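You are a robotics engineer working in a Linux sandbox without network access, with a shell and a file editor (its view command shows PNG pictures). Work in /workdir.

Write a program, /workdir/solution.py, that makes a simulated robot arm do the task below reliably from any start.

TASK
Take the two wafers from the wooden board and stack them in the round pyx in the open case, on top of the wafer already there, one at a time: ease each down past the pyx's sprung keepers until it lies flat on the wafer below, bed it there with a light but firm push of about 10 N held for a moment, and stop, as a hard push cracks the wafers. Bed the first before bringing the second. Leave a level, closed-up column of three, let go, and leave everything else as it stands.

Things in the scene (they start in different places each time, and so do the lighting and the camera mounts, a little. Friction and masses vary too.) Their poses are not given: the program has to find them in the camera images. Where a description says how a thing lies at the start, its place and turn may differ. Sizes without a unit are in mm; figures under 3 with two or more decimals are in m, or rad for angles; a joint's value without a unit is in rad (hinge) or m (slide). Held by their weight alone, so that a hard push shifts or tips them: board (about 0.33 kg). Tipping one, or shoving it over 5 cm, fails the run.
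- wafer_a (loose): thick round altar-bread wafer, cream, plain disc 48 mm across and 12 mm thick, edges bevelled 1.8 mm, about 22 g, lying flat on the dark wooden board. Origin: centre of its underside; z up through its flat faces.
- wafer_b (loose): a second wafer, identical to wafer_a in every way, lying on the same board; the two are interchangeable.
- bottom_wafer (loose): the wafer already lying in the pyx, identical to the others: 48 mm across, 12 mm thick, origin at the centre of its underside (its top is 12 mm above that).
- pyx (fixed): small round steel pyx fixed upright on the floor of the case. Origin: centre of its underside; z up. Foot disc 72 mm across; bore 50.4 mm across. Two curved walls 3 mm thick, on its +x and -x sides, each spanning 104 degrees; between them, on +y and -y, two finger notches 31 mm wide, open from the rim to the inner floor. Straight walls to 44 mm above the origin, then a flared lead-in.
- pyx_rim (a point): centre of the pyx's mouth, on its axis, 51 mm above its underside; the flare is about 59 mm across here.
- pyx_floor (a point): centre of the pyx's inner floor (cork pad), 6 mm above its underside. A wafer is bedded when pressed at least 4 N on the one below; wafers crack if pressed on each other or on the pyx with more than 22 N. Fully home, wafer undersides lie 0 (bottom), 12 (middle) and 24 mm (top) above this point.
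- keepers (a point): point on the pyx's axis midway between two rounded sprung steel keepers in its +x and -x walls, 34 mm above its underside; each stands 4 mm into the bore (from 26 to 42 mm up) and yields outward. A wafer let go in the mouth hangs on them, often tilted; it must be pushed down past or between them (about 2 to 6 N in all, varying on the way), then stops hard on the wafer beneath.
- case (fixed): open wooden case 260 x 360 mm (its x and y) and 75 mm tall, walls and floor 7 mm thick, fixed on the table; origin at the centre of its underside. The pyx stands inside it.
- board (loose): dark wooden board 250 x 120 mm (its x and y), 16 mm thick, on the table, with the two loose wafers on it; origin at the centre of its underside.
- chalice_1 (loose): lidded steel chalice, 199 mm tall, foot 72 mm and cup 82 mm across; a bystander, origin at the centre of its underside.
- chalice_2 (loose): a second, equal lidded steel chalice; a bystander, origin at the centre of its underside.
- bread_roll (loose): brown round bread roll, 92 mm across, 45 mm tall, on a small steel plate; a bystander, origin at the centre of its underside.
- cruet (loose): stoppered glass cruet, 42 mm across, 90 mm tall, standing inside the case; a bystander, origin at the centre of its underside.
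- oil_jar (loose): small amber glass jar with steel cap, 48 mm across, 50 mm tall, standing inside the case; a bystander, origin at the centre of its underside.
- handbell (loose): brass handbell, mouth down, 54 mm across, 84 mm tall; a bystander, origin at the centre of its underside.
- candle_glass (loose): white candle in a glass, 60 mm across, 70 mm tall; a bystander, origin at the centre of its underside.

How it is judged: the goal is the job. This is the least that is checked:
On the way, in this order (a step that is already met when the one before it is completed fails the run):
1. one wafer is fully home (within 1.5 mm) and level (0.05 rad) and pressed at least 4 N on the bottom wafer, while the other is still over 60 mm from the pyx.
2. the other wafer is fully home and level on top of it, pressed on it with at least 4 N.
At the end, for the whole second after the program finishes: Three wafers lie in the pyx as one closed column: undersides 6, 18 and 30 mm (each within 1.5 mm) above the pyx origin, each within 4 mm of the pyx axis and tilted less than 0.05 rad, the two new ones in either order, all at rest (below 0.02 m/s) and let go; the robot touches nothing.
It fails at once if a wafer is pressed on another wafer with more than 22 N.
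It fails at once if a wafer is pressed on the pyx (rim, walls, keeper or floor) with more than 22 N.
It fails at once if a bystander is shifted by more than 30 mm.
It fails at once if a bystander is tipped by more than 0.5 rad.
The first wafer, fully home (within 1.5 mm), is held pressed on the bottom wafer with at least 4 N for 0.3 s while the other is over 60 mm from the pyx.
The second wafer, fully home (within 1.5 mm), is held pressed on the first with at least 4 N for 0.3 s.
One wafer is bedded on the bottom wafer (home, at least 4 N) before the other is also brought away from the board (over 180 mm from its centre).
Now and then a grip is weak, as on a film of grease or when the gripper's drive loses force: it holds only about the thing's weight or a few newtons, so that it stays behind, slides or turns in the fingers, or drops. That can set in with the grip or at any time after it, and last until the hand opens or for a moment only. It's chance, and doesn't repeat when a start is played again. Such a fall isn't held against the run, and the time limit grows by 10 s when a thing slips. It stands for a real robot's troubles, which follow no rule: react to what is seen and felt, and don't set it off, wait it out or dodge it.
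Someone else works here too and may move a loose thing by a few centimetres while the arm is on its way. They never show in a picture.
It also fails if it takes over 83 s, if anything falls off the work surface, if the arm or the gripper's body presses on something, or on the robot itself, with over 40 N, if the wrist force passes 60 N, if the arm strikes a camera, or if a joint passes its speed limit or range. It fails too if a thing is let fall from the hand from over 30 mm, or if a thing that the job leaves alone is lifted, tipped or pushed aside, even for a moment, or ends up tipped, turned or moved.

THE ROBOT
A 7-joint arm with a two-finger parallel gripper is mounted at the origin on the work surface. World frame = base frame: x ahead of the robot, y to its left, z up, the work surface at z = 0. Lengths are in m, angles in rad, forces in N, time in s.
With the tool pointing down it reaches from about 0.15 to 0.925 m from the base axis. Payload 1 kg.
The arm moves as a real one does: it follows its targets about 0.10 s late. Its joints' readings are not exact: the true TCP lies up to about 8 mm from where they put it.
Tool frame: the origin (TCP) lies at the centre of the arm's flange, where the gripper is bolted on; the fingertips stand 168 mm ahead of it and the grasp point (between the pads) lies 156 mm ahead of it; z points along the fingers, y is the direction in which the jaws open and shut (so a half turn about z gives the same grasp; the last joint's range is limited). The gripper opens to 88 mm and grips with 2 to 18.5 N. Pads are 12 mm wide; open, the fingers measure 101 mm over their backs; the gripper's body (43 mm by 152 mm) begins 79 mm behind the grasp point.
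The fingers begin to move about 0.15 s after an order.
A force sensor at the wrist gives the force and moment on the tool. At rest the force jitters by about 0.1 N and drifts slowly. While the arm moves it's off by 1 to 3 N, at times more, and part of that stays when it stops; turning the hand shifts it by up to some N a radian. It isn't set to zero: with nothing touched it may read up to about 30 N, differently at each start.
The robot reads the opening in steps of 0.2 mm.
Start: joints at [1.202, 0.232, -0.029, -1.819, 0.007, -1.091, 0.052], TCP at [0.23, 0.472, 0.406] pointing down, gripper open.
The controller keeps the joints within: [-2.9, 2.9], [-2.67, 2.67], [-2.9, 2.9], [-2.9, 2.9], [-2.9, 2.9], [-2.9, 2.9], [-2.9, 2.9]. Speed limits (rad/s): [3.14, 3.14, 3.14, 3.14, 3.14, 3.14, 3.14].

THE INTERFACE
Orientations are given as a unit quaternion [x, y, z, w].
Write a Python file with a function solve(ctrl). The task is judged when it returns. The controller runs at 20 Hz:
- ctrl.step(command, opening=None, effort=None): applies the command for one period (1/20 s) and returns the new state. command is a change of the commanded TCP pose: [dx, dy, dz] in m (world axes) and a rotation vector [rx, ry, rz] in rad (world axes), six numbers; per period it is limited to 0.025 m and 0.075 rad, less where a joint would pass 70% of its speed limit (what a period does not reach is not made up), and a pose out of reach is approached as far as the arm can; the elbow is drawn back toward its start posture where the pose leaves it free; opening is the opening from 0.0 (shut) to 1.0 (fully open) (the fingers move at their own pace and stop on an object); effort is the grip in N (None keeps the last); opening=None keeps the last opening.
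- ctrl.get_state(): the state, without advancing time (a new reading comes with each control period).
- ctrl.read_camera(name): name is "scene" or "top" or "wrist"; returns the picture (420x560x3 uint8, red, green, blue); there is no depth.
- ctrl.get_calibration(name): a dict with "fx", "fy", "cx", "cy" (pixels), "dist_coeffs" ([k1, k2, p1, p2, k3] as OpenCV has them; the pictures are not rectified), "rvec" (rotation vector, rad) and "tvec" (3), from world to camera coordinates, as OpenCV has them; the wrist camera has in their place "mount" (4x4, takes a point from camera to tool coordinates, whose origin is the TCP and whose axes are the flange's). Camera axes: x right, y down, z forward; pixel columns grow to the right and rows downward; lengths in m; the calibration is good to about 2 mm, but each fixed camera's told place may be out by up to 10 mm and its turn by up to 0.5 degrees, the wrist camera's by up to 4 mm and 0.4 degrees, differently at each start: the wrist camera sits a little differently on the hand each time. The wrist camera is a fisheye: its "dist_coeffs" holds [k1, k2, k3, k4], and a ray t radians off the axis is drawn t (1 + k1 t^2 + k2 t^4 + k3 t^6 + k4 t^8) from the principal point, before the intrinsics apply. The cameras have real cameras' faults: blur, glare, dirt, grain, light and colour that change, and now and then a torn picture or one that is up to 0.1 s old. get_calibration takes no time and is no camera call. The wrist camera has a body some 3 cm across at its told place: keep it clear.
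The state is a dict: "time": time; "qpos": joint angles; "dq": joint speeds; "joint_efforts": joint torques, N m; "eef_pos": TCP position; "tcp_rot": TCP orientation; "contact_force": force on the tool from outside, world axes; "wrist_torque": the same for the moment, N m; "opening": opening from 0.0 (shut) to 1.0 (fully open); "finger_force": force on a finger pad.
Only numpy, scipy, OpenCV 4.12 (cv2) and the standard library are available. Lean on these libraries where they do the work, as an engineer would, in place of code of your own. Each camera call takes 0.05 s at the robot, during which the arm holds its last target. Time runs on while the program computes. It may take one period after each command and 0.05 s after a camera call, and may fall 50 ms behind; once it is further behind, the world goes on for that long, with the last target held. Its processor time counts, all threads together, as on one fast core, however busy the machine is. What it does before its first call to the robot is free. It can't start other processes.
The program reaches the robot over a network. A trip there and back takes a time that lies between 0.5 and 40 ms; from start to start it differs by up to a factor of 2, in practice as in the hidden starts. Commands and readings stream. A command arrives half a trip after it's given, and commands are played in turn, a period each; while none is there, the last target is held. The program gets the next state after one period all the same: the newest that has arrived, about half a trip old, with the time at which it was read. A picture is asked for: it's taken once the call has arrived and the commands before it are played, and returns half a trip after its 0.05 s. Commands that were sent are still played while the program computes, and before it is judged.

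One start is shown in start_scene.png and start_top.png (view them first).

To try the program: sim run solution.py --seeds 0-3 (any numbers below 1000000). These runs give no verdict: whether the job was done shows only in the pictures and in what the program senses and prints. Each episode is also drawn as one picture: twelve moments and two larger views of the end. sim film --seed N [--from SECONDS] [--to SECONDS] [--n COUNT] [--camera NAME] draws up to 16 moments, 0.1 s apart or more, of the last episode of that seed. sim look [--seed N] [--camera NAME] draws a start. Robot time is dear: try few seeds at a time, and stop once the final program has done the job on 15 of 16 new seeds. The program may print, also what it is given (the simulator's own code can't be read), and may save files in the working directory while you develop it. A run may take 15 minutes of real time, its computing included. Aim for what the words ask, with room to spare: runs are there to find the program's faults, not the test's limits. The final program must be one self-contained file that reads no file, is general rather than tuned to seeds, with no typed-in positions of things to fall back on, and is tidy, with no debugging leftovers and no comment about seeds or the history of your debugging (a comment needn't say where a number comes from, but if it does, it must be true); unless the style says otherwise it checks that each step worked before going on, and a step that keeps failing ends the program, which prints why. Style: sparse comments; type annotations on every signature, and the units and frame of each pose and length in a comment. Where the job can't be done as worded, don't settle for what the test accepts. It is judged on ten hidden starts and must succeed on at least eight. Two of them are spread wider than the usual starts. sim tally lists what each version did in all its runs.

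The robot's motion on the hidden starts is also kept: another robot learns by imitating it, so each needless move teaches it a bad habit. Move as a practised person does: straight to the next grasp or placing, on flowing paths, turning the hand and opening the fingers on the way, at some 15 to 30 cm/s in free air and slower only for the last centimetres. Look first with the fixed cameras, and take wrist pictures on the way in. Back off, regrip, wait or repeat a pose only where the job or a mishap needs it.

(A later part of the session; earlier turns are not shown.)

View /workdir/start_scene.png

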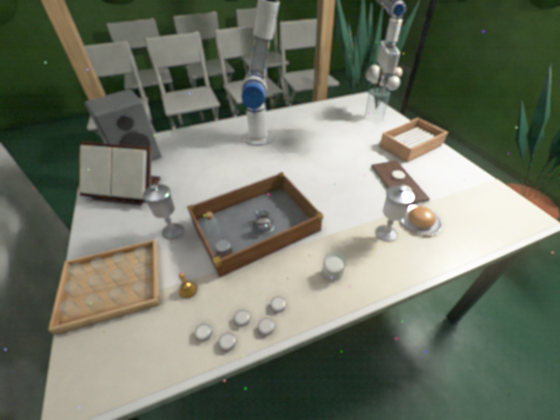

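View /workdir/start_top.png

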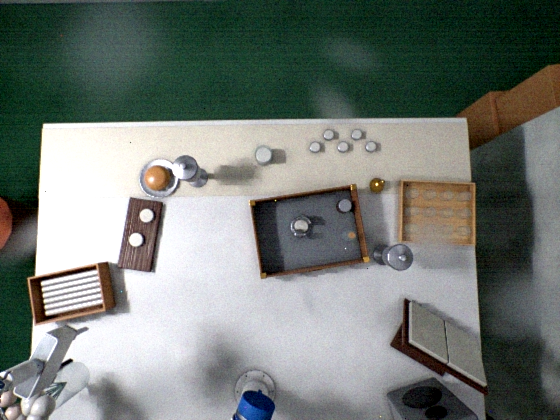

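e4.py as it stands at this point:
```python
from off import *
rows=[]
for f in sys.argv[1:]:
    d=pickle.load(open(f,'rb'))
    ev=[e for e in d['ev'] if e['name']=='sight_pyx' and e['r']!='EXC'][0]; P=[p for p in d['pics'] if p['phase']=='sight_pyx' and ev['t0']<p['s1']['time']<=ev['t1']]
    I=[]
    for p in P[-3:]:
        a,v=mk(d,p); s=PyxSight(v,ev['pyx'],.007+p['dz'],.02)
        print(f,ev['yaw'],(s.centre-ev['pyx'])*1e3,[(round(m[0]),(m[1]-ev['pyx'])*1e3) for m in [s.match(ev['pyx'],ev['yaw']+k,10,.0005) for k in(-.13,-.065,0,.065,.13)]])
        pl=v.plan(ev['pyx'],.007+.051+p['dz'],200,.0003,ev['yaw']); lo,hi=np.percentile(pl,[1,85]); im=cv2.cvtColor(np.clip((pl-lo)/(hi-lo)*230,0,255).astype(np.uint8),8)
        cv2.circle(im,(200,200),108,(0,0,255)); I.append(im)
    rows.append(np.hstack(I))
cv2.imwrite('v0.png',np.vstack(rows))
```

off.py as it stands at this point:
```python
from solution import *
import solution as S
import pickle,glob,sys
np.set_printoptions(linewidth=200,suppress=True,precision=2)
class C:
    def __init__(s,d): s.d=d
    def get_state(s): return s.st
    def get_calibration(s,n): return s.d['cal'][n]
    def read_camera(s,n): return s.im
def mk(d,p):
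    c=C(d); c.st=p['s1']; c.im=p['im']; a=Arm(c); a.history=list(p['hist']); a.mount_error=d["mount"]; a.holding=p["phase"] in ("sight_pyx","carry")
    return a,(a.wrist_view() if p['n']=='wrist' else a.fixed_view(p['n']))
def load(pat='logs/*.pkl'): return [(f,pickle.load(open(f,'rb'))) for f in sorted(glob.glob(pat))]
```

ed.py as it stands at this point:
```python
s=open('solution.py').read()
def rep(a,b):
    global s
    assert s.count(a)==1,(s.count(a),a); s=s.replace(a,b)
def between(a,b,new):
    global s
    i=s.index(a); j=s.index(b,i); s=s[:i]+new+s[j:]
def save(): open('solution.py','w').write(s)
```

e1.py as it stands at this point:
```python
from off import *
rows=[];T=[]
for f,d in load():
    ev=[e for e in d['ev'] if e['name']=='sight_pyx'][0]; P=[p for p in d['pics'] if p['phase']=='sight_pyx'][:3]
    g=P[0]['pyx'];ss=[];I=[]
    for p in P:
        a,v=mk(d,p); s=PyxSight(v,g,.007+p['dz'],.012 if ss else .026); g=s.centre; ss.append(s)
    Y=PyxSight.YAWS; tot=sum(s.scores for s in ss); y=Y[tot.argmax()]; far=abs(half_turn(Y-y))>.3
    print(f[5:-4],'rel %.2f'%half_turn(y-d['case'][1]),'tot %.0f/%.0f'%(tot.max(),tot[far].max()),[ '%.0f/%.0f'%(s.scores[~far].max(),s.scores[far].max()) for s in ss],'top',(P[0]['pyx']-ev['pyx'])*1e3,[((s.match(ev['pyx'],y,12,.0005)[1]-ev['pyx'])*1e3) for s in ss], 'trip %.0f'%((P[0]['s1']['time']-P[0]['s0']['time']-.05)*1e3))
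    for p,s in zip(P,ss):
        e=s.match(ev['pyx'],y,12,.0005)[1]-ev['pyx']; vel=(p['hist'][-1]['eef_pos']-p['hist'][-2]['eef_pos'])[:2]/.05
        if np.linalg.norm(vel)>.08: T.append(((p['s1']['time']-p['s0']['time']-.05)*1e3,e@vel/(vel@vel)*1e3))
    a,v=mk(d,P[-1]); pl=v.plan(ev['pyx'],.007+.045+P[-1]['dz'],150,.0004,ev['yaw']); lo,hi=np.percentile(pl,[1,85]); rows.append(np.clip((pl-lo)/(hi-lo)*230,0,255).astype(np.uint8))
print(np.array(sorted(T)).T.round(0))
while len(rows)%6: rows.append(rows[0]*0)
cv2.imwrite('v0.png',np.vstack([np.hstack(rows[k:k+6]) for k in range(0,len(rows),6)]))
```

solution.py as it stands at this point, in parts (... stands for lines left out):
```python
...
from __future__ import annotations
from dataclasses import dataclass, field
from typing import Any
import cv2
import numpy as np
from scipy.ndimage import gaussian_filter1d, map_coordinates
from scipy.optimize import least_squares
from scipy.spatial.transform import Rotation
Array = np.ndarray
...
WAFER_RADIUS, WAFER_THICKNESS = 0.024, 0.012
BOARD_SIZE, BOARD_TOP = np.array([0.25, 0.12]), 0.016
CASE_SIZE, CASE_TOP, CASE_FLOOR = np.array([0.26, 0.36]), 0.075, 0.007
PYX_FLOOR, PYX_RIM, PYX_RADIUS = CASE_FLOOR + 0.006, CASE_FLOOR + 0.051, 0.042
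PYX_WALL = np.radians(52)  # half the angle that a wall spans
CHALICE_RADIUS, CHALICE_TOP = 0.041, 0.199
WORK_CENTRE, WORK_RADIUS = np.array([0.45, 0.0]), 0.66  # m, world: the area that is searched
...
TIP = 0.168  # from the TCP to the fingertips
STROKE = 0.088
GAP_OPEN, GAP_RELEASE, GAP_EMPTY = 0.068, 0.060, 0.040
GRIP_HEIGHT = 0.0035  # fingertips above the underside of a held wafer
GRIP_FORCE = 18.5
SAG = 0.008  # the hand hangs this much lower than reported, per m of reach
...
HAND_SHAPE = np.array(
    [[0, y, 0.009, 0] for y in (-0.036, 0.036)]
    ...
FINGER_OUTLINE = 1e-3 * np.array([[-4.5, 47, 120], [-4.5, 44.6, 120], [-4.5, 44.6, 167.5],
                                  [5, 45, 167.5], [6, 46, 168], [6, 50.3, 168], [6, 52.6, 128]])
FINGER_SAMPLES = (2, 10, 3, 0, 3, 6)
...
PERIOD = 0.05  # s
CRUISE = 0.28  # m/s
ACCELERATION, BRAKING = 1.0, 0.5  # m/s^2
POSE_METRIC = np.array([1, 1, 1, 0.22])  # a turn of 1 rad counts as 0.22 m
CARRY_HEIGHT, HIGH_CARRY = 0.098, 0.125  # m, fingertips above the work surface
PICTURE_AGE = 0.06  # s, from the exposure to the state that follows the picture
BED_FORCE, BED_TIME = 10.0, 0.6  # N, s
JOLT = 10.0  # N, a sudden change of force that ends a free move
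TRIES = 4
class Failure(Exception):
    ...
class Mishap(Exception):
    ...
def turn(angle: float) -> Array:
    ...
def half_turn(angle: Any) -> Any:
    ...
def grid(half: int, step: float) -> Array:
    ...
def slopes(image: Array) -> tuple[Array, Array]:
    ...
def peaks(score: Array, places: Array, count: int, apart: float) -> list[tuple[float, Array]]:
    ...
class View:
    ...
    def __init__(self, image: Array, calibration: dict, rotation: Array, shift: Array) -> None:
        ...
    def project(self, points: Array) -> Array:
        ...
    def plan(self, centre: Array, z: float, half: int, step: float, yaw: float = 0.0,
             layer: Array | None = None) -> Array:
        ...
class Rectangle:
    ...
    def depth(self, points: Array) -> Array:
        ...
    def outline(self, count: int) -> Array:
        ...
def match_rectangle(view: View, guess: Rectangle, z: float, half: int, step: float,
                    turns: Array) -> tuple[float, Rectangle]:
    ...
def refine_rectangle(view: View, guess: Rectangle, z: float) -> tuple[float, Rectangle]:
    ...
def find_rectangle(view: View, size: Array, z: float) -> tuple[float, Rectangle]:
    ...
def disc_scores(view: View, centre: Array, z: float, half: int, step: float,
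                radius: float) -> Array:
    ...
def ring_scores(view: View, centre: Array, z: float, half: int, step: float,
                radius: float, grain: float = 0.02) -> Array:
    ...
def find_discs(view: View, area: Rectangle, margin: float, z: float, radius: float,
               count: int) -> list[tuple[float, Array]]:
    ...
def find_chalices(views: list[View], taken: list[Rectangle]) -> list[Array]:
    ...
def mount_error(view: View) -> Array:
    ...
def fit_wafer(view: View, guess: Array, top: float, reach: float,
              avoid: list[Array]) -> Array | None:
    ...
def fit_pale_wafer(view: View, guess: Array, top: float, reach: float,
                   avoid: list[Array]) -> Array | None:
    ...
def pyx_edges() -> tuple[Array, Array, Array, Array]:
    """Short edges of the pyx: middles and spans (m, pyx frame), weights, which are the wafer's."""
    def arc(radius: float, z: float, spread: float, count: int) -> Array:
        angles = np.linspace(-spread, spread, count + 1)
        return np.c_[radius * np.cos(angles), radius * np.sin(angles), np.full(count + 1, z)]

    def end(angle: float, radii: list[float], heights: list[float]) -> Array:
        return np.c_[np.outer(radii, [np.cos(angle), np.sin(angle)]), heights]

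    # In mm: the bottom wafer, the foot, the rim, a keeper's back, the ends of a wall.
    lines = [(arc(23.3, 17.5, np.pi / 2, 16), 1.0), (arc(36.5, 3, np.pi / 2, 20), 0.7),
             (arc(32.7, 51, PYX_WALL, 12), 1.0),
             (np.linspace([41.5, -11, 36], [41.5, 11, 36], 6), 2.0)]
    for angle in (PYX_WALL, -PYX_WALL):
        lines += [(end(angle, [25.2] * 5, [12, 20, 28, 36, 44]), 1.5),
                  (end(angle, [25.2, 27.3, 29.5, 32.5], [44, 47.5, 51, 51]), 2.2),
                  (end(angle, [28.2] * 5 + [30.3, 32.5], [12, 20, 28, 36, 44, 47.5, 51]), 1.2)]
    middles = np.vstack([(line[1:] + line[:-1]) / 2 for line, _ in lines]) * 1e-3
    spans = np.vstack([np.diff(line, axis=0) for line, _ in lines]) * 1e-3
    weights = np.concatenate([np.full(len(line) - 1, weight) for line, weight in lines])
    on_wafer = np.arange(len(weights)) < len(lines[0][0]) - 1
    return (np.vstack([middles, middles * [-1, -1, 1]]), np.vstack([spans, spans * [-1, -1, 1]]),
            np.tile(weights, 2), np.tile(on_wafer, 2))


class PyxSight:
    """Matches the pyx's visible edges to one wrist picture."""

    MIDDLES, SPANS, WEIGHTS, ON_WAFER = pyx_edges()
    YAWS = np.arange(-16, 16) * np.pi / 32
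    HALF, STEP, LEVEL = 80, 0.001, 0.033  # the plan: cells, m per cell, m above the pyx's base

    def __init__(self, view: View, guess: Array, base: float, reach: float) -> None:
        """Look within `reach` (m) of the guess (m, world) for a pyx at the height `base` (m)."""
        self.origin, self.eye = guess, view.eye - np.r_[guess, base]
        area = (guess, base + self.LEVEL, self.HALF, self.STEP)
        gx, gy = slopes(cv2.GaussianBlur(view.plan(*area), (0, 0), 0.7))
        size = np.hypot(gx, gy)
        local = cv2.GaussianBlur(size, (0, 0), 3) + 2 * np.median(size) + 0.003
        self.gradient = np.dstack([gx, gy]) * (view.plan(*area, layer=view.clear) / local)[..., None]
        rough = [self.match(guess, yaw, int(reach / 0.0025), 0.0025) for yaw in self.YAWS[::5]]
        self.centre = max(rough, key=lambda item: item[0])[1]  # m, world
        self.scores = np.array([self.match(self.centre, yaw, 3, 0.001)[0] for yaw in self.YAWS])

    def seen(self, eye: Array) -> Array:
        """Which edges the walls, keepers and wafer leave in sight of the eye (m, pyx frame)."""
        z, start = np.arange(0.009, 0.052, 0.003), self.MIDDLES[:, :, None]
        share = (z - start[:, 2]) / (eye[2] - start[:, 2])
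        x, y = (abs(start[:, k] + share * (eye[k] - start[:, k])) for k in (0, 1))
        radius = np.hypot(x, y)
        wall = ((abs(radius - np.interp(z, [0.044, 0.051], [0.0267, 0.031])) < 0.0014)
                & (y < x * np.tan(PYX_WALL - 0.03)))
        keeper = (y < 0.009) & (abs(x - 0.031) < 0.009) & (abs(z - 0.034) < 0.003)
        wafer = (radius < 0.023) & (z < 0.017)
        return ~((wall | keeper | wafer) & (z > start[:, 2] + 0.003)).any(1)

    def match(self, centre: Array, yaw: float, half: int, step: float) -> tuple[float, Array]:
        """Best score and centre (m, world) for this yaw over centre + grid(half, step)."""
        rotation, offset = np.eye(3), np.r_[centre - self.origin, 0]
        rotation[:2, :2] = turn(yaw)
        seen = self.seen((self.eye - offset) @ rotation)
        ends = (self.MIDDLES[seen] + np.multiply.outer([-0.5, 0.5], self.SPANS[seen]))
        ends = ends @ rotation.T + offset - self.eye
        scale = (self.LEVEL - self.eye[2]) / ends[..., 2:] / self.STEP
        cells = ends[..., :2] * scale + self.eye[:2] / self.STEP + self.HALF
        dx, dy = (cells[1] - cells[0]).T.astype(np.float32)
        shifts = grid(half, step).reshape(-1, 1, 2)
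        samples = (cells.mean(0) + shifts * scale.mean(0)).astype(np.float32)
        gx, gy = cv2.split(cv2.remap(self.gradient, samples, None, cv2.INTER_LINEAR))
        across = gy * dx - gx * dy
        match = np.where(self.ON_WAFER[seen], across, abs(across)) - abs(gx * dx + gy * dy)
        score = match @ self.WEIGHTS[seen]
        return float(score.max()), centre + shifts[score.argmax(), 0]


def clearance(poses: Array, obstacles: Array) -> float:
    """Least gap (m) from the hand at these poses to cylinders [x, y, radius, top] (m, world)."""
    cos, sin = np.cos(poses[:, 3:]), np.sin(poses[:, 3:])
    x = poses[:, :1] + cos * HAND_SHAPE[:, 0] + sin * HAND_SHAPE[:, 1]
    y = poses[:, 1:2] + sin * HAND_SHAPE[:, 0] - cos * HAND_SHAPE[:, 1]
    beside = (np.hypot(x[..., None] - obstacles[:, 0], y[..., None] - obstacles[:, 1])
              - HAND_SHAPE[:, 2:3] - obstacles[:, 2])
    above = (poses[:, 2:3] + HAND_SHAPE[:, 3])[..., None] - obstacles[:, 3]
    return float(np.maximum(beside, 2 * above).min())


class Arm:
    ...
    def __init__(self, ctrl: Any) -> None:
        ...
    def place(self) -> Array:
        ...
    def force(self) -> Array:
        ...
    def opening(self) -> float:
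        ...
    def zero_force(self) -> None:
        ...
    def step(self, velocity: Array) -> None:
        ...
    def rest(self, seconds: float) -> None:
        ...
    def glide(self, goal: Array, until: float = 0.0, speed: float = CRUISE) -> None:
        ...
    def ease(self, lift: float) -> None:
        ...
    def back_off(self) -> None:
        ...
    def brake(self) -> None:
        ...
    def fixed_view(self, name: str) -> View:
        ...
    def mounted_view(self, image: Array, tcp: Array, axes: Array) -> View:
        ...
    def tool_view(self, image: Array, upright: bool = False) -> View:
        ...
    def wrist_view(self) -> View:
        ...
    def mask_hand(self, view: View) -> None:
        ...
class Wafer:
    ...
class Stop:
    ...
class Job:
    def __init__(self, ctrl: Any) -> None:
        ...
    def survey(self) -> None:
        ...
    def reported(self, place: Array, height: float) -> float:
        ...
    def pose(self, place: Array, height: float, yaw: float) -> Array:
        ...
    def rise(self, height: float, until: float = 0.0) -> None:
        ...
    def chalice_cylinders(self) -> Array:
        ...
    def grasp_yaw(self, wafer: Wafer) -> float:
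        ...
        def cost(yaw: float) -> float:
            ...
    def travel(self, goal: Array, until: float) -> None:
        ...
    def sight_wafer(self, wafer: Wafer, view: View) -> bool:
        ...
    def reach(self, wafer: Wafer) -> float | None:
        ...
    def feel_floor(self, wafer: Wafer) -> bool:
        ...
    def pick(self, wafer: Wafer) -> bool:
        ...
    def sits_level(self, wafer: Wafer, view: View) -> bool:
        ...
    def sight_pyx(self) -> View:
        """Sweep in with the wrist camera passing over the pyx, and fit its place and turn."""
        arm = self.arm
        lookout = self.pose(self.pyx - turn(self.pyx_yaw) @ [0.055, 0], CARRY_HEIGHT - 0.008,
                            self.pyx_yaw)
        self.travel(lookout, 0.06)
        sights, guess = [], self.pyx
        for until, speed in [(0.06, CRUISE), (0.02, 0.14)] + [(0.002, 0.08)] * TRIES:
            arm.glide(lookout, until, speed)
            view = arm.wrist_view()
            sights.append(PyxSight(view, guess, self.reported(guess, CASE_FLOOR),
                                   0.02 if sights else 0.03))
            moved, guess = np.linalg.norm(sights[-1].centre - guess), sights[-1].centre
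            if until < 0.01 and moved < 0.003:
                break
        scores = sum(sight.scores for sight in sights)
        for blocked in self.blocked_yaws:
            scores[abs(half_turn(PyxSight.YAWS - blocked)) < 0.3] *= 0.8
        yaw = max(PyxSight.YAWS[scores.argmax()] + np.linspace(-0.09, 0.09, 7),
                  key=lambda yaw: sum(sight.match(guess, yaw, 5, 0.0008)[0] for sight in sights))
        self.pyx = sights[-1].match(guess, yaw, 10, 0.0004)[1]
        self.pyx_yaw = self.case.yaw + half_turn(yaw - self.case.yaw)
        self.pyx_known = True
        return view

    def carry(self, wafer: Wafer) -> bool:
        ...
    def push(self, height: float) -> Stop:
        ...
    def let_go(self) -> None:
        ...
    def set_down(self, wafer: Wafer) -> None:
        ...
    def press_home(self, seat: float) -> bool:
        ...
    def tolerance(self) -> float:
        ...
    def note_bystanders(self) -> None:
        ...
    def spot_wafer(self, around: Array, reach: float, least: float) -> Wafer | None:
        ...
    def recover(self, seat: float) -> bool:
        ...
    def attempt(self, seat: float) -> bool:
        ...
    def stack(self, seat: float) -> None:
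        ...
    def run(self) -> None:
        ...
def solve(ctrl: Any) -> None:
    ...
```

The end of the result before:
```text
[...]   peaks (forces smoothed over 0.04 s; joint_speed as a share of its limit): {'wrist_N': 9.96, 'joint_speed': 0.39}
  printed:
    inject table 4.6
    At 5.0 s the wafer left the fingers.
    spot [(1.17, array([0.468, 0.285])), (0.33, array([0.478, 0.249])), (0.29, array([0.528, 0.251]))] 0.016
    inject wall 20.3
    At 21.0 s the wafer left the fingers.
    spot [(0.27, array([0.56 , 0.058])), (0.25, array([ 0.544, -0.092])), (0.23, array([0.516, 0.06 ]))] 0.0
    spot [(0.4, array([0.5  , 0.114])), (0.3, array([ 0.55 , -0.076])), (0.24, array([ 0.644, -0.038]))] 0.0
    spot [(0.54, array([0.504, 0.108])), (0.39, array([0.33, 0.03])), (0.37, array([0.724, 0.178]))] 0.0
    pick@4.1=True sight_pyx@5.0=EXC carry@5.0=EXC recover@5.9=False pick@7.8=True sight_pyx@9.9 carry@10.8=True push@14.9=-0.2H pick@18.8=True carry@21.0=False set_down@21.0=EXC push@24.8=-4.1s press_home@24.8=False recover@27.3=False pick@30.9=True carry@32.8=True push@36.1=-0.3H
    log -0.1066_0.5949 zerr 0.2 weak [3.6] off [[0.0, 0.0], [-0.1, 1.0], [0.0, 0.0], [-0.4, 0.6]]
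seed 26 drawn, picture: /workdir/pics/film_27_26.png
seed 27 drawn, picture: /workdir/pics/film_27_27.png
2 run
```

```bash
cd /workdir; python3 e4.py logs/-0.0876_0.6038_drop.pkl; python3 - <<'E'
from off import *
d=pickle.load(open('logs/-0.0876_0.6038_drop.pkl','rb'))
for e in d['ev']:
    if e['name'] in('sight_pyx','push'): print(e['name'],e['t1'],e['pyx']*1e3,e['yaw'],e['place']*1e3,d['case'][1])
I=[p['im'][130:300,190:360] for p in d['pics'] if p['phase']=='pick' and 7<p['s1']['time']<12][-3:]
d=pickle.load(open('logs/-0.0996_0.5906_drop.pkl','rb'))
I+=[p['im'][130:300,190:360] for p in d['pics'] if 6<p['s1']['time']<12][:9]
while len(I)%4: I.append(I[0]*0)
cv2.imwrite('v1.png',cv2.resize(np.vstack([np.hstack(I[k:k+4]) for k in range(0,len(I),4)])[:,:,::-1],None,fx=2.5,fy=2.5))
for t,s,ph,f0 in d['log']:
    if 7.4<s['time']<8.2: print(ph,'%.2f'%s['time'],(t[:3]*1e3).round(1),((s['eef_pos']-[0,0,.168])*1e3).round(1),(s['contact_force']-f0).round(1))
E
```

View /workdir/v0.png

View /workdir/v1.png

```text
logs/-0.0876_0.6038_drop.pkl 1.3744467859455345 [2.5 0. ] [(105, array([2., 2.])), (124, array([2., 2.])), (133, array([1.5, 2. ])), (114, array([0. , 2.5])), (120, array([-2. ,  2.5]))]
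logs/-0.0876_0.6038_drop.pkl 1.3744467859455345 [0. 0.] [(86, array([0.5, 0.5])), (113, array([1., 0.])), (136, array([0., 0.])), (121, array([-0.5,  0. ])), (105, array([-2.,  1.]))]
logs/-0.0876_0.6038_drop.pkl 1.3744467859455345 [0. 0.] [(90, array([ 1.5, -1. ])), (123, array([-0.5,  0. ])), (143, array([0., 0.])), (130, array([-1.,  0.])), (107, array([-2.5,  1. ]))]
sight_pyx 5.8667 [ 453.18 -131.13] 0.010000000000000009 [413.81 -58.03  97.45] -0.010000000000000009
sight_pyx 13.7333 [ 459.38 -145.33] 1.3744467859455345 [ 398.33 -130.64   94.39] -0.010000000000000009
push 21.6333 [ 459.38 -145.33] 1.3744467859455345 [ 460.39 -141.42   61.65] -0.010000000000000009
sight_pyx 22.625 [ 460.18 -144.03] -0.46087385212340526 [ 449.06 -196.85   94.98] -0.010000000000000009
push 28.575 [ 460.18 -144.03] -0.46087385212340526 [ 462.02 -147.5    32.46] -0.010000000000000009
push 37.4333 [ 460.37 -146.85] -0.46087385212340526 [ 461.05 -146.98   52.38] -0.010000000000000009
pick 7.42 [500.4 184.3  25. ] [500.  184.6  28.7] [-0.8  0.  -0.1]
pick 7.47 [500.6 184.3  22.5] [500.1 184.5  27.2] [-0.3 -0.2  0.1]
pick 7.52 [500.9 184.3  20. ] [500.6 184.5  25.6] [-0.  -0.4  0.6]
pick 7.57 [501.2 184.4  17.5] [500.9 184.6  23.4] [-0.7 -0.4  0.3]
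pick 7.62 [501.4 184.4  15. ] [501.2 184.7  21. ] [-0.3 -0.2 -0.1]
pick 7.67 [501.7 184.5  12.6] [501.6 184.7  19.8] [-8.  -1.7 30.3]
pick 7.72 [501.1 184.5  19.1] [502.2 184.7  19.7] [-7.1 -1.7 29.9]
pick 7.77 [500.6 184.5  25.6] [502.5 184.7  19.9] [-3.5 -1.1 11.1]
recover 7.82 [500.6 184.5  28.1] [501.8 184.7  21.3] [ 0.3  0.5 -1. ]
recover 7.87 [500.6 184.5  33.1] [501.1 184.4  24.2] [ 0.2  0.5 -0.7]
recover 7.92 [500.6 184.5  40.6] [500.3 184.1  27.7] [ 0.4  0.3 -1.3]
recover 7.97 [500.6 184.5  50.6] [499.6 183.8  32.7] [-0.4 -0.1 -2.3]
recover 8.02 [500.6 184.5  61. ] [499.5 183.7  40.2] [ 1.  -0.5 -2.1]
recover 8.07 [500.6 184.5  70.2] [499.7 184.   49.6] [ 0.7  0.1 -0.7]
recover 8.12 [500.6 184.5  77.9] [499.9 184.4  59.8] [-0.2  0.  -0.2]
recover 8.17 [500.6 184.5  84.4] [500.1 184.8  69.2] [-0.1 -0.6 -0.1]
```

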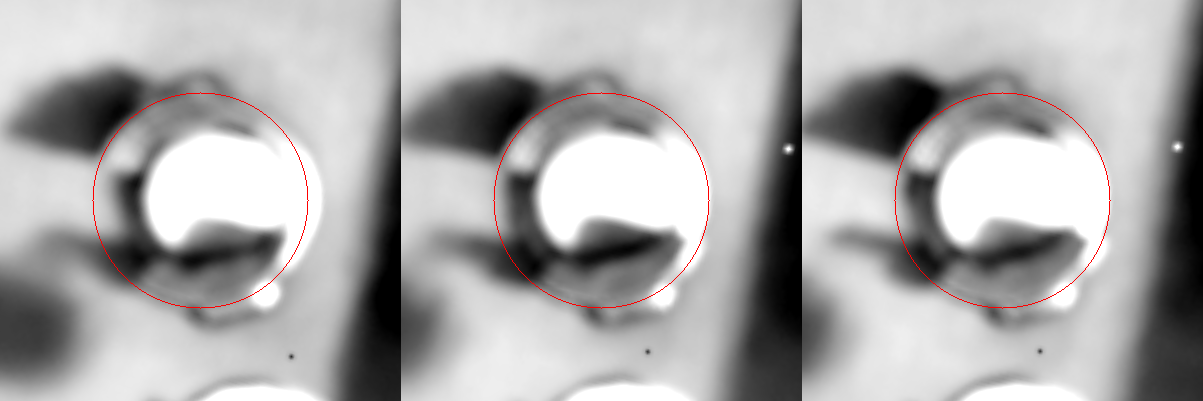

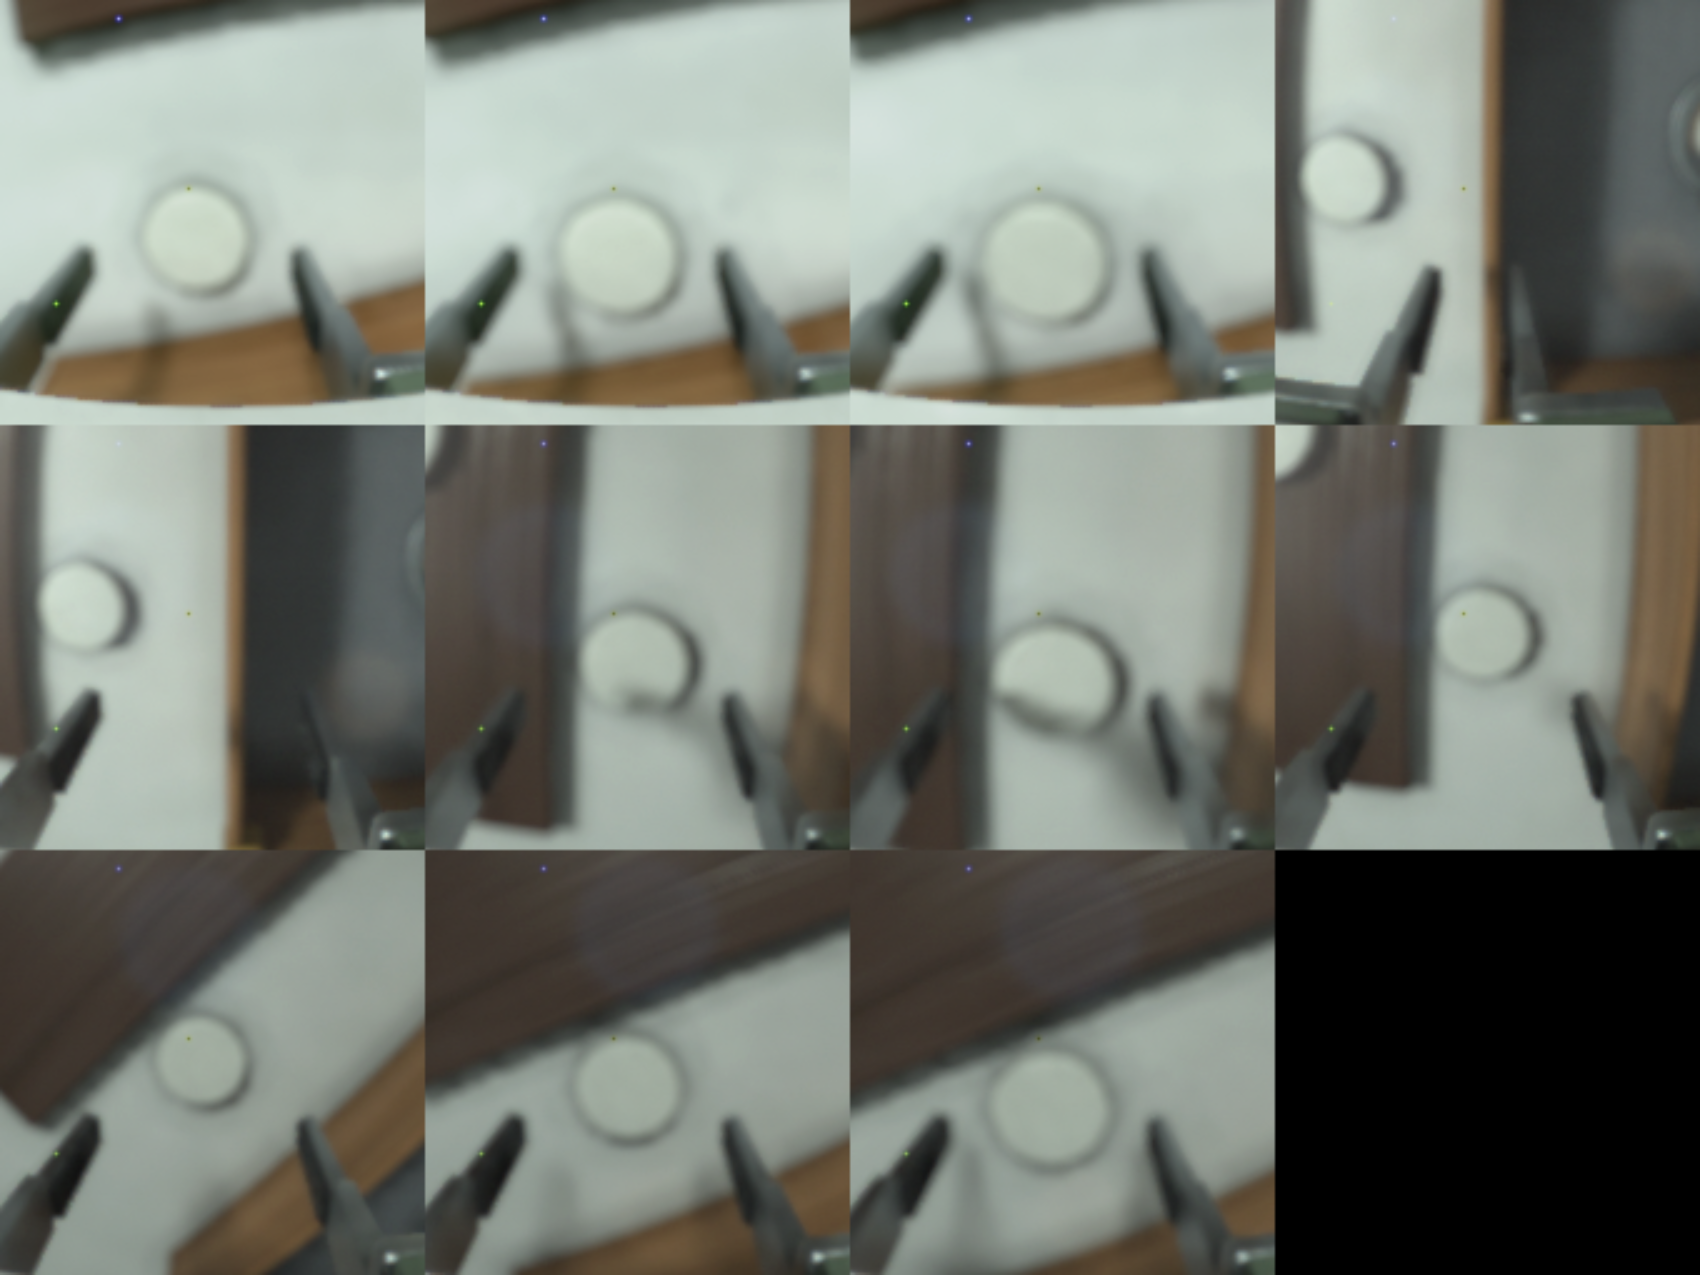

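```bash
cd /workdir; cat > e6.py <<'E'
from off import *
d=pickle.load(open('logs/-0.0876_0.6038_drop.pkl','rb'))
I=[]
for p in [p for p in d['pics'] if p['phase']=='sight_pyx' and p['s1']['time']>10]:
    a,v=mk(d,p); c=np.array([.4597,-.145]); s=PyxSight(v,c,.007+p['dz'],.02)
    R=[s.match(c,y,8,.0008) for y in s.YAWS]
    print(round(p['s1']['time'],2),[int(r[0]) for r in R]); print('     ',[int(x) for x in s.scores],(s.centre-c)*1e3)
    pl=v.plan(c,.04+p['dz'],200,.0003); lo,hi=np.percentile(pl,[1,92]); im=np.clip((pl-lo)/(hi-lo)*230,0,255)*(.5+.5*v.plan(c,.04+p['dz'],200,.0003,layer=v.clear)); im=cv2.cvtColor(im.astype(np.uint8),8)
    Rm=np.eye(3);Rm[:2,:2]=turn(-.3); M=s.MIDDLES[s.seen(s.eye@Rm)]@Rm.T-s.eye; q=M[:,:2]*((.033-s.eye[2])/M[:,2:])+s.eye[:2]
    for u in q/.0003+200: cv2.circle(im,tuple(u.round().astype(int)),1,(0,0,255),-1)
    I.append(im)
print(s.YAWS)
while len(I)%4: I.append(I[0]*0)
cv2.imwrite('v0.png',np.vstack([np.hstack(I[k:k+4]) for k in range(0,len(I),4)]))
E
python3 e6.py
```

View /workdir/v0.png

```text
13.09 [115, 128, 141, 140, 129, 128, 125, 116, 101, 123, 182, 229, 204, 172, 170, 163, 133, 95, 94, 68, 72, 81, 91, 104, 111, 94, 71, 76, 97, 120, 137, 131]
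      [114, 128, 142, 139, 129, 126, 122, 113, 101, 123, 182, 226, 205, 170, 170, 163, 134, 95, 85, 58, 62, 71, 83, 104, 111, 94, 70, 72, 96, 119, 136, 131] [0. 0.]
13.41 [119, 102, 121, 129, 128, 129, 107, 99, 108, 122, 168, 204, 183, 152, 146, 142, 141, 116, 117, 94, 92, 87, 107, 119, 120, 112, 92, 86, 84, 113, 131, 116]
      [105, 103, 117, 127, 119, 117, 99, 94, 106, 120, 166, 204, 182, 147, 143, 142, 146, 105, 94, 94, 91, 89, 105, 117, 118, 107, 92, 87, 83, 113, 132, 112] [2.5 0. ]
13.68 [97, 84, 104, 123, 116, 101, 102, 89, 77, 101, 151, 206, 191, 128, 111, 101, 115, 100, 92, 74, 73, 85, 100, 125, 140, 131, 93, 70, 71, 97, 135, 110]
      [95, 84, 106, 122, 114, 102, 103, 88, 75, 101, 152, 205, 189, 128, 109, 102, 114, 100, 88, 76, 73, 86, 102, 123, 141, 133, 92, 70, 71, 97, 135, 111] [0. 0.]
13.73 [98, 92, 118, 125, 115, 89, 93, 83, 75, 93, 148, 222, 203, 136, 102, 93, 107, 97, 91, 73, 90, 102, 103, 135, 155, 164, 117, 87, 79, 103, 141, 117]
      [100, 92, 115, 125, 115, 91, 96, 85, 73, 94, 153, 223, 199, 136, 103, 93, 106, 100, 93, 67, 84, 97, 99, 132, 154, 158, 111, 81, 77, 104, 141, 118] [ 0.  -2.5]
21.9 [67, 59, 51, 51, 44, 42, 52, 62, 62, 80, 94, 96, 93, 79, 83, 70, 62, 65, 58, 49, 52, 54, 55, 62, 62, 65, 74, 88, 91, 82, 82, 78]
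      [64, 60, 47, 48, 42, 42, 40, 48, 59, 80, 93, 96, 92, 77, 82, 67, 61, 58, 47, 41, 40, 51, 54, 58, 61, 59, 62, 70, 80, 79, 79, 68] [0.  2.5]
22.37 [93, 90, 88, 87, 98, 108, 97, 84, 81, 87, 129, 166, 150, 134, 141, 137, 102, 91, 102, 109, 100, 95, 95, 107, 97, 89, 82, 91, 93, 101, 112, 99]
      [80, 78, 82, 87, 98, 108, 93, 83, 78, 88, 130, 166, 152, 132, 142, 138, 101, 91, 103, 107, 99, 91, 93, 106, 94, 89, 65, 48, 63, 96, 106, 80] [0.  2.5]
22.62 [140, 123, 138, 156, 147, 126, 127, 112, 106, 112, 167, 231, 220, 153, 126, 126, 147, 154, 131, 115, 117, 135, 142, 157, 173, 170, 123, 102, 98, 135, 172, 153]
      [122, 116, 134, 148, 144, 120, 123, 111, 103, 112, 165, 224, 217, 152, 124, 125, 145, 152, 135, 120, 118, 130, 136, 154, 169, 162, 118, 101, 107, 135, 170, 154] [0.  2.5]
[-1.57 -1.47 -1.37 -1.28 -1.18 -1.08 -0.98 -0.88 -0.79 -0.69 -0.59 -0.49 -0.39 -0.29 -0.2  -0.1   0.    0.1   0.2   0.29  0.39  0.49  0.59  0.69  0.79  0.88  0.98  1.08  1.18  1.28  1.37  1.47]
```

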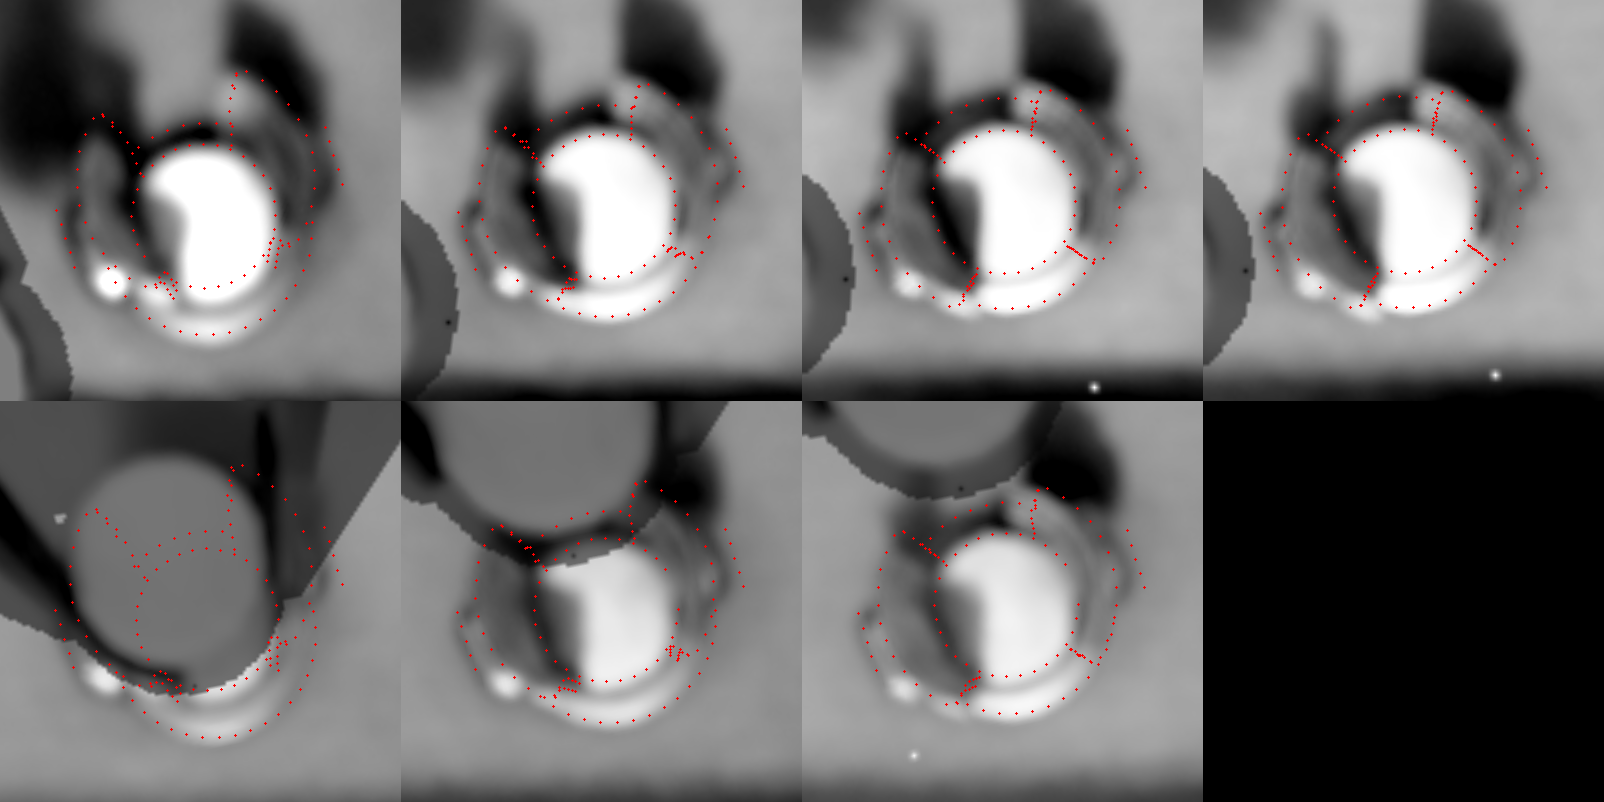

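```bash
cd /workdir; cat > e7.py <<'E'
from off import *
d=pickle.load(open('logs/-0.0876_0.6038_drop.pkl','rb'))
P=[p for p in d['pics'] if p['phase']=='sight_pyx' and 10<p['s1']['time']<14]
g=P[0]['pyx'];c=np.array([.4597,-.145])
for i,p in enumerate(P):
    a,v=mk(d,p); s=PyxSight(v,g,.007+p['dz'],.02 if i else .03); print((g-c)*1e3,(s.centre-c)*1e3,[int(x) for x in s.scores])
    print('   ',[(int(m[0]),(m[1]-c)*1e3) for m in [s.match(g,y,8,.0025) for y in s.YAWS[::5]]]); g=s.centre
E
python3 e7.py
```

```text
[-6.52 13.87] [ 0.98 26.37] [149, 128, 113, 113, 103, 87, 63, 46, 47, 45, 25, 31, 35, 30, 27, 41, 56, 58, 53, 54, 43, 43, 63, 55, 44, 60, 81, 99, 103, 120, 144, 158]
    [(163, array([ 0.98, 26.37])), (137, array([-6.52, 23.87])), (160, array([ 0.98, -1.13])), (154, array([0.98, 1.37])), (63, array([5.98, 1.37])), (87, array([0.98, 1.37])), (154, array([ 5.98, 26.37]))]
[ 0.98 26.37] [-1.52 16.37] [100, 119, 145, 123, 101, 91, 68, 43, 24, 23, 8, 12, 24, 28, 44, 65, 63, 58, 46, 53, 62, 36, 19, 36, 29, 32, 41, 55, 68, 74, 91, 102]
    [(88, array([ 0.98, 18.87])), (90, array([-1.52, 16.37])), (56, array([15.98,  6.37])), (50, array([8.48, 6.37])), (49, array([ 0.98, 13.87])), (43, array([ 3.48, 16.37])), (84, array([13.48,  8.87]))]
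[-1.52 16.37] [ 0.98 -1.13] [96, 86, 107, 119, 114, 102, 104, 89, 74, 102, 150, 203, 187, 126, 111, 103, 115, 100, 81, 77, 74, 87, 102, 124, 141, 133, 91, 71, 72, 98, 134, 107]
    [(109, array([13.48,  8.87])), (83, array([ 3.48, -1.13])), (128, array([ 0.98, -1.13])), (88, array([ 0.98, -3.63])), (74, array([ 0.98, -3.63])), (125, array([-1.52, -1.13])), (112, array([ 0.98, -1.13]))]
[ 0.98 -1.13] [ 0.98 -1.13] [96, 90, 113, 125, 114, 89, 95, 84, 73, 96, 153, 223, 201, 135, 103, 93, 107, 99, 88, 74, 90, 101, 101, 133, 155, 161, 118, 87, 81, 104, 142, 118]
    [(112, array([10.98,  8.87])), (88, array([ 0.98, -1.13])), (153, array([ 0.98, -1.13])), (88, array([ 0.98, -1.13])), (87, array([ 0.98, -1.13])), (151, array([-1.52, -1.13])), (131, array([ 0.98, -1.13]))]
```

```bash
cd /workdir; python3 - <<'E'
from ed import *
between("    MIDDLES, SPANS, WEIGHTS","    def seen(",'''    MIDDLES, SPANS, WEIGHTS, ON_WAFER = pyx_edges()
    YAWS = np.arange(-12, 12) * np.pi / 24
    SHIFTS = grid(14, 0.002)  # m, of the pyx from the guess
    HALF, STEP, LEVEL = 80, 0.001, 0.033  # the plan: cells, m per cell, m above the pyx's base

    def __init__(self, view: View, guess: Array, base: float) -> None:
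        """Score each yaw and shift of a pyx near the guess (m, world) at height `base` (m)."""
        self.origin, self.eye = guess, view.eye - np.r_[guess, base]
        area = (guess, base + self.LEVEL, self.HALF, self.STEP)
        gx, gy = slopes(cv2.GaussianBlur(view.plan(*area), (0, 0), 0.7))
        size = np.hypot(gx, gy)
        local = cv2.GaussianBlur(size, (0, 0), 3) + 2 * np.median(size) + 0.003
        self.gradient = np.dstack([gx, gy]) * (view.plan(*area, layer=view.clear) / local)[..., None]
        # The dilation allows for the error in where the moving camera was.
        self.scores = np.array([cv2.dilate(self.match(guess, yaw, self.SHIFTS), None)
                                for yaw in self.YAWS])

''')
between("    def match(self, centre","        rotation, offset",'''    def match(self, centre: Array, yaw: float, shifts: Array) -> Array:
        """Scores of the pyx at this yaw and at centre + shifts (m, world)."""
''')
between("        shifts = grid(half, step).reshape","def clearance",'''        u, v = (np.float32(np.outer(shifts[..., k], scale.mean(0))) + np.float32(cells.mean(0)[:, k])
                for k in (0, 1))
        gx, gy = cv2.split(cv2.remap(self.gradient, u, v, cv2.INTER_LINEAR))
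        across = gy * dx - gx * dy
        match = np.where(self.ON_WAFER[seen], across, abs(across)) - abs(gx * dx + gy * dy)
        return (match @ np.float32(self.WEIGHTS[seen])).reshape(shifts.shape[:-1])

    def centre(self, near: Array, yaw: float) -> Array:
        """The best centre (m, world) for this yaw within a few mm of `near`."""
        shifts = grid(12, 0.0004)
        return near + peaks(self.match(near, yaw, shifts), shifts, 1, 0)[0][1]


def fit_pyx(sights: list[PyxSight], blocked: list[float]) -> tuple[Array, float, bool]:
    """Centre (m, world) and yaw of the pyx, and whether the sights agree clearly on them.
    Yaws near the blocked ones, which have been tried, count for less."""
    scores = sum(sight.scores for sight in sights)
    for yaw in blocked:
        scores[abs(half_turn(PyxSight.YAWS - yaw)) < 0.3] *= 0.8
    best = np.unravel_index(scores.argmax(), scores.shape)
    near, rough = sights[0].origin + PyxSight.SHIFTS[best[1:]], PyxSight.YAWS[best[0]]
    yaw = max(rough + np.linspace(-0.1, 0.1, 7), key=lambda yaw: sum(
        sight.match(near, yaw, grid(4, 0.001)).max() for sight in sights[-2:]))
    earlier, centre = (sight.centre(near, yaw) for sight in sights[-2:])
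    rival = scores[abs(half_turn(PyxSight.YAWS - rough)) > 0.3].max()
    return centre, yaw, np.linalg.norm(centre - earlier) < 0.003 and rival < 0.93 * scores.max()


''')
between("        sights, guess = [], self.pyx","        self.pyx_yaw = self.case.yaw + half",'''        sights = []
        for until, speed in [(0.06, CRUISE), (0.02, 0.14)] + [(0.002, 0.08)] * TRIES:
            arm.glide(lookout, until, speed)
            view = arm.wrist_view()
            sights.append(PyxSight(view, self.pyx, self.reported(self.pyx, CASE_FLOOR)))
            if until < 0.01:
                centre, yaw, sure = fit_pyx(sights, self.blocked_yaws)
                if sure:
                    break
        self.pyx = centre
''')
save()
E
cat > e1.py <<'E'
from off import *
import time
cv2.setNumThreads(1)
rng=np.random.default_rng(0)
for f,d in load():
    ev=[e for e in d['ev'] if e['name']=='sight_pyx' and e['r']!='EXC']
    if not ev: continue
    e=ev[0]; P=[p for p in d['pics'] if p['phase']=='sight_pyx' and e['t0']<p['s1']['time']<=e['t1']+.01][:3]; ev=ev[-1]
    if len(P)<3: continue
    V=[mk(d,p)[1] for p in P]; out=[]
    for k in range(3):
        g=P[0]['pyx'] if k==0 else ev['pyx']+rng.uniform(-.02,.02,2)
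        t=time.process_time(); ss=[PyxSight(v,g,.007+p['dz']) for v,p in zip(V,P)]; t1=time.process_time()
        c,y,sure=fit_pyx(ss,[]); t2=time.process_time(); sc=sum(s.scores for s in ss)
        out.append('%s %.2f %d r%.2f'%((c-ev['pyx'])*1e3,half_turn(y-ev['yaw']),sure,sc[abs(half_turn(PyxSight.YAWS-y))>.35].max()/sc.max()))
    print(f[5:-4],'|'.join(out),'ms %.0f %.0f'%((t1-t)/3*1e3,(t2-t1)*1e3))
E
OMP_NUM_THREADS=1 python3 e1.py
```

```text
-0.0876_0.6038_drop [-0.6 -0.7] 0.00 1 r0.65|[-0.52 -0.81] 0.00 1 r0.66|[-1.16 -0.94] 0.00 1 r0.67 ms 170 40
-0.0923_0.5869_drop [0.1 0. ] -0.00 1 r0.68|[0.13 0.11] -0.00 1 r0.65|[ 0.27 -0.02] -0.00 1 r0.58 ms 168 37
-0.0996_0.5906_drop [0.4 0.3] -0.00 1 r0.64|[0.14 0.2 ] -0.00 1 r0.60|[0.23 0.11] -0.00 1 r0.60 ms 170 38
-0.1066_0.5949_drop [0.2 0.4] 0.00 1 r0.73|[0.3  0.14] 0.00 1 r0.77|[0.39 0.23] 0.00 1 r0.75 ms 166 37
-0.1151_0.5924_drop [0.1 0. ] 0.00 1 r0.76|[0.13 0.06] 0.00 1 r0.71|[-0.01  0.11] 0.00 1 r0.76 ms 170 37
0.445_-0.119 [-0.4 -0.4] -0.03 1 r0.68|[-0.47 -0.63] -0.03 1 r0.72|[-0.38 -0.91] -0.07 1 r0.68 ms 168 36
0.449_-0.038 [ 0.  -0.8] -0.07 1 r0.70|[-0.18 -0.65] -0.07 1 r0.63|[-0.11 -0.77] -0.07 1 r0.57 ms 170 38
0.463_-0.259 [-0.4 -0.4] -0.07 1 r0.79|[-0.18 -0.38] -0.03 1 r0.80|[-0.46 -0.44] -0.07 1 r0.78 ms 173 37
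0.487_-0.042 [-0.4 -0.4] 0.03 1 r0.72|[-0.6  -0.34] 0.03 1 r0.73|[-0.59 -0.39] 0.03 1 r0.72 ms 104 24
0.514_-0.180 [-0.4 -0.4] -0.03 1 r0.65|[-0.57 -0.42] -0.03 1 r0.66|[-0.24 -0.49] -0.03 1 r0.60 ms 104 19
0.518_-0.069 [-1.2 -2.4] 0.06 1 r0.63|[-1.14 -2.33] 0.06 1 r0.61|[-1.43 -2.08] 0.06 1 r0.60 ms 101 20
0.543_-0.100 [-0.4 -0.4] -0.07 1 r0.64|[-0.34 -0.39] -0.07 1 r0.62|[-0.11 -0.67] -0.03 1 r0.70 ms 107 31
0.561_-0.019 [ 0.  -0.4] -0.03 1 r0.72|[ 0.16 -0.29] -0.03 1 r0.69|[-0.12 -0.43] -0.03 1 r0.74 ms 145 33
0.568_-0.109 [ 0.4 -0.4] 0.00 1 r0.62|[ 0.26 -0.46] 0.00 1 r0.63|[ 0.64 -0.39] 0.00 1 r0.60 ms 142 32
0.571_-0.138 [ 0.  -0.8] 0.00 1 r0.58|[ 0.01 -0.55] 0.00 1 r0.60|[ 0.03 -0.72] 0.00 1 r0.64 ms 146 35
0.598_-0.227 [0.4 0.4] 0.03 1 r0.72|[0.18 0.34] 0.03 1 r0.69|[0.43 0.41] 0.03 1 r0.74 ms 140 32
0.611_-0.209 [0.4 0. ] 0.00 1 r0.67|[ 0.35 -0.32] 0.00 1 r0.70|[0.38 0.08] 0.00 1 r0.69 ms 105 21
```

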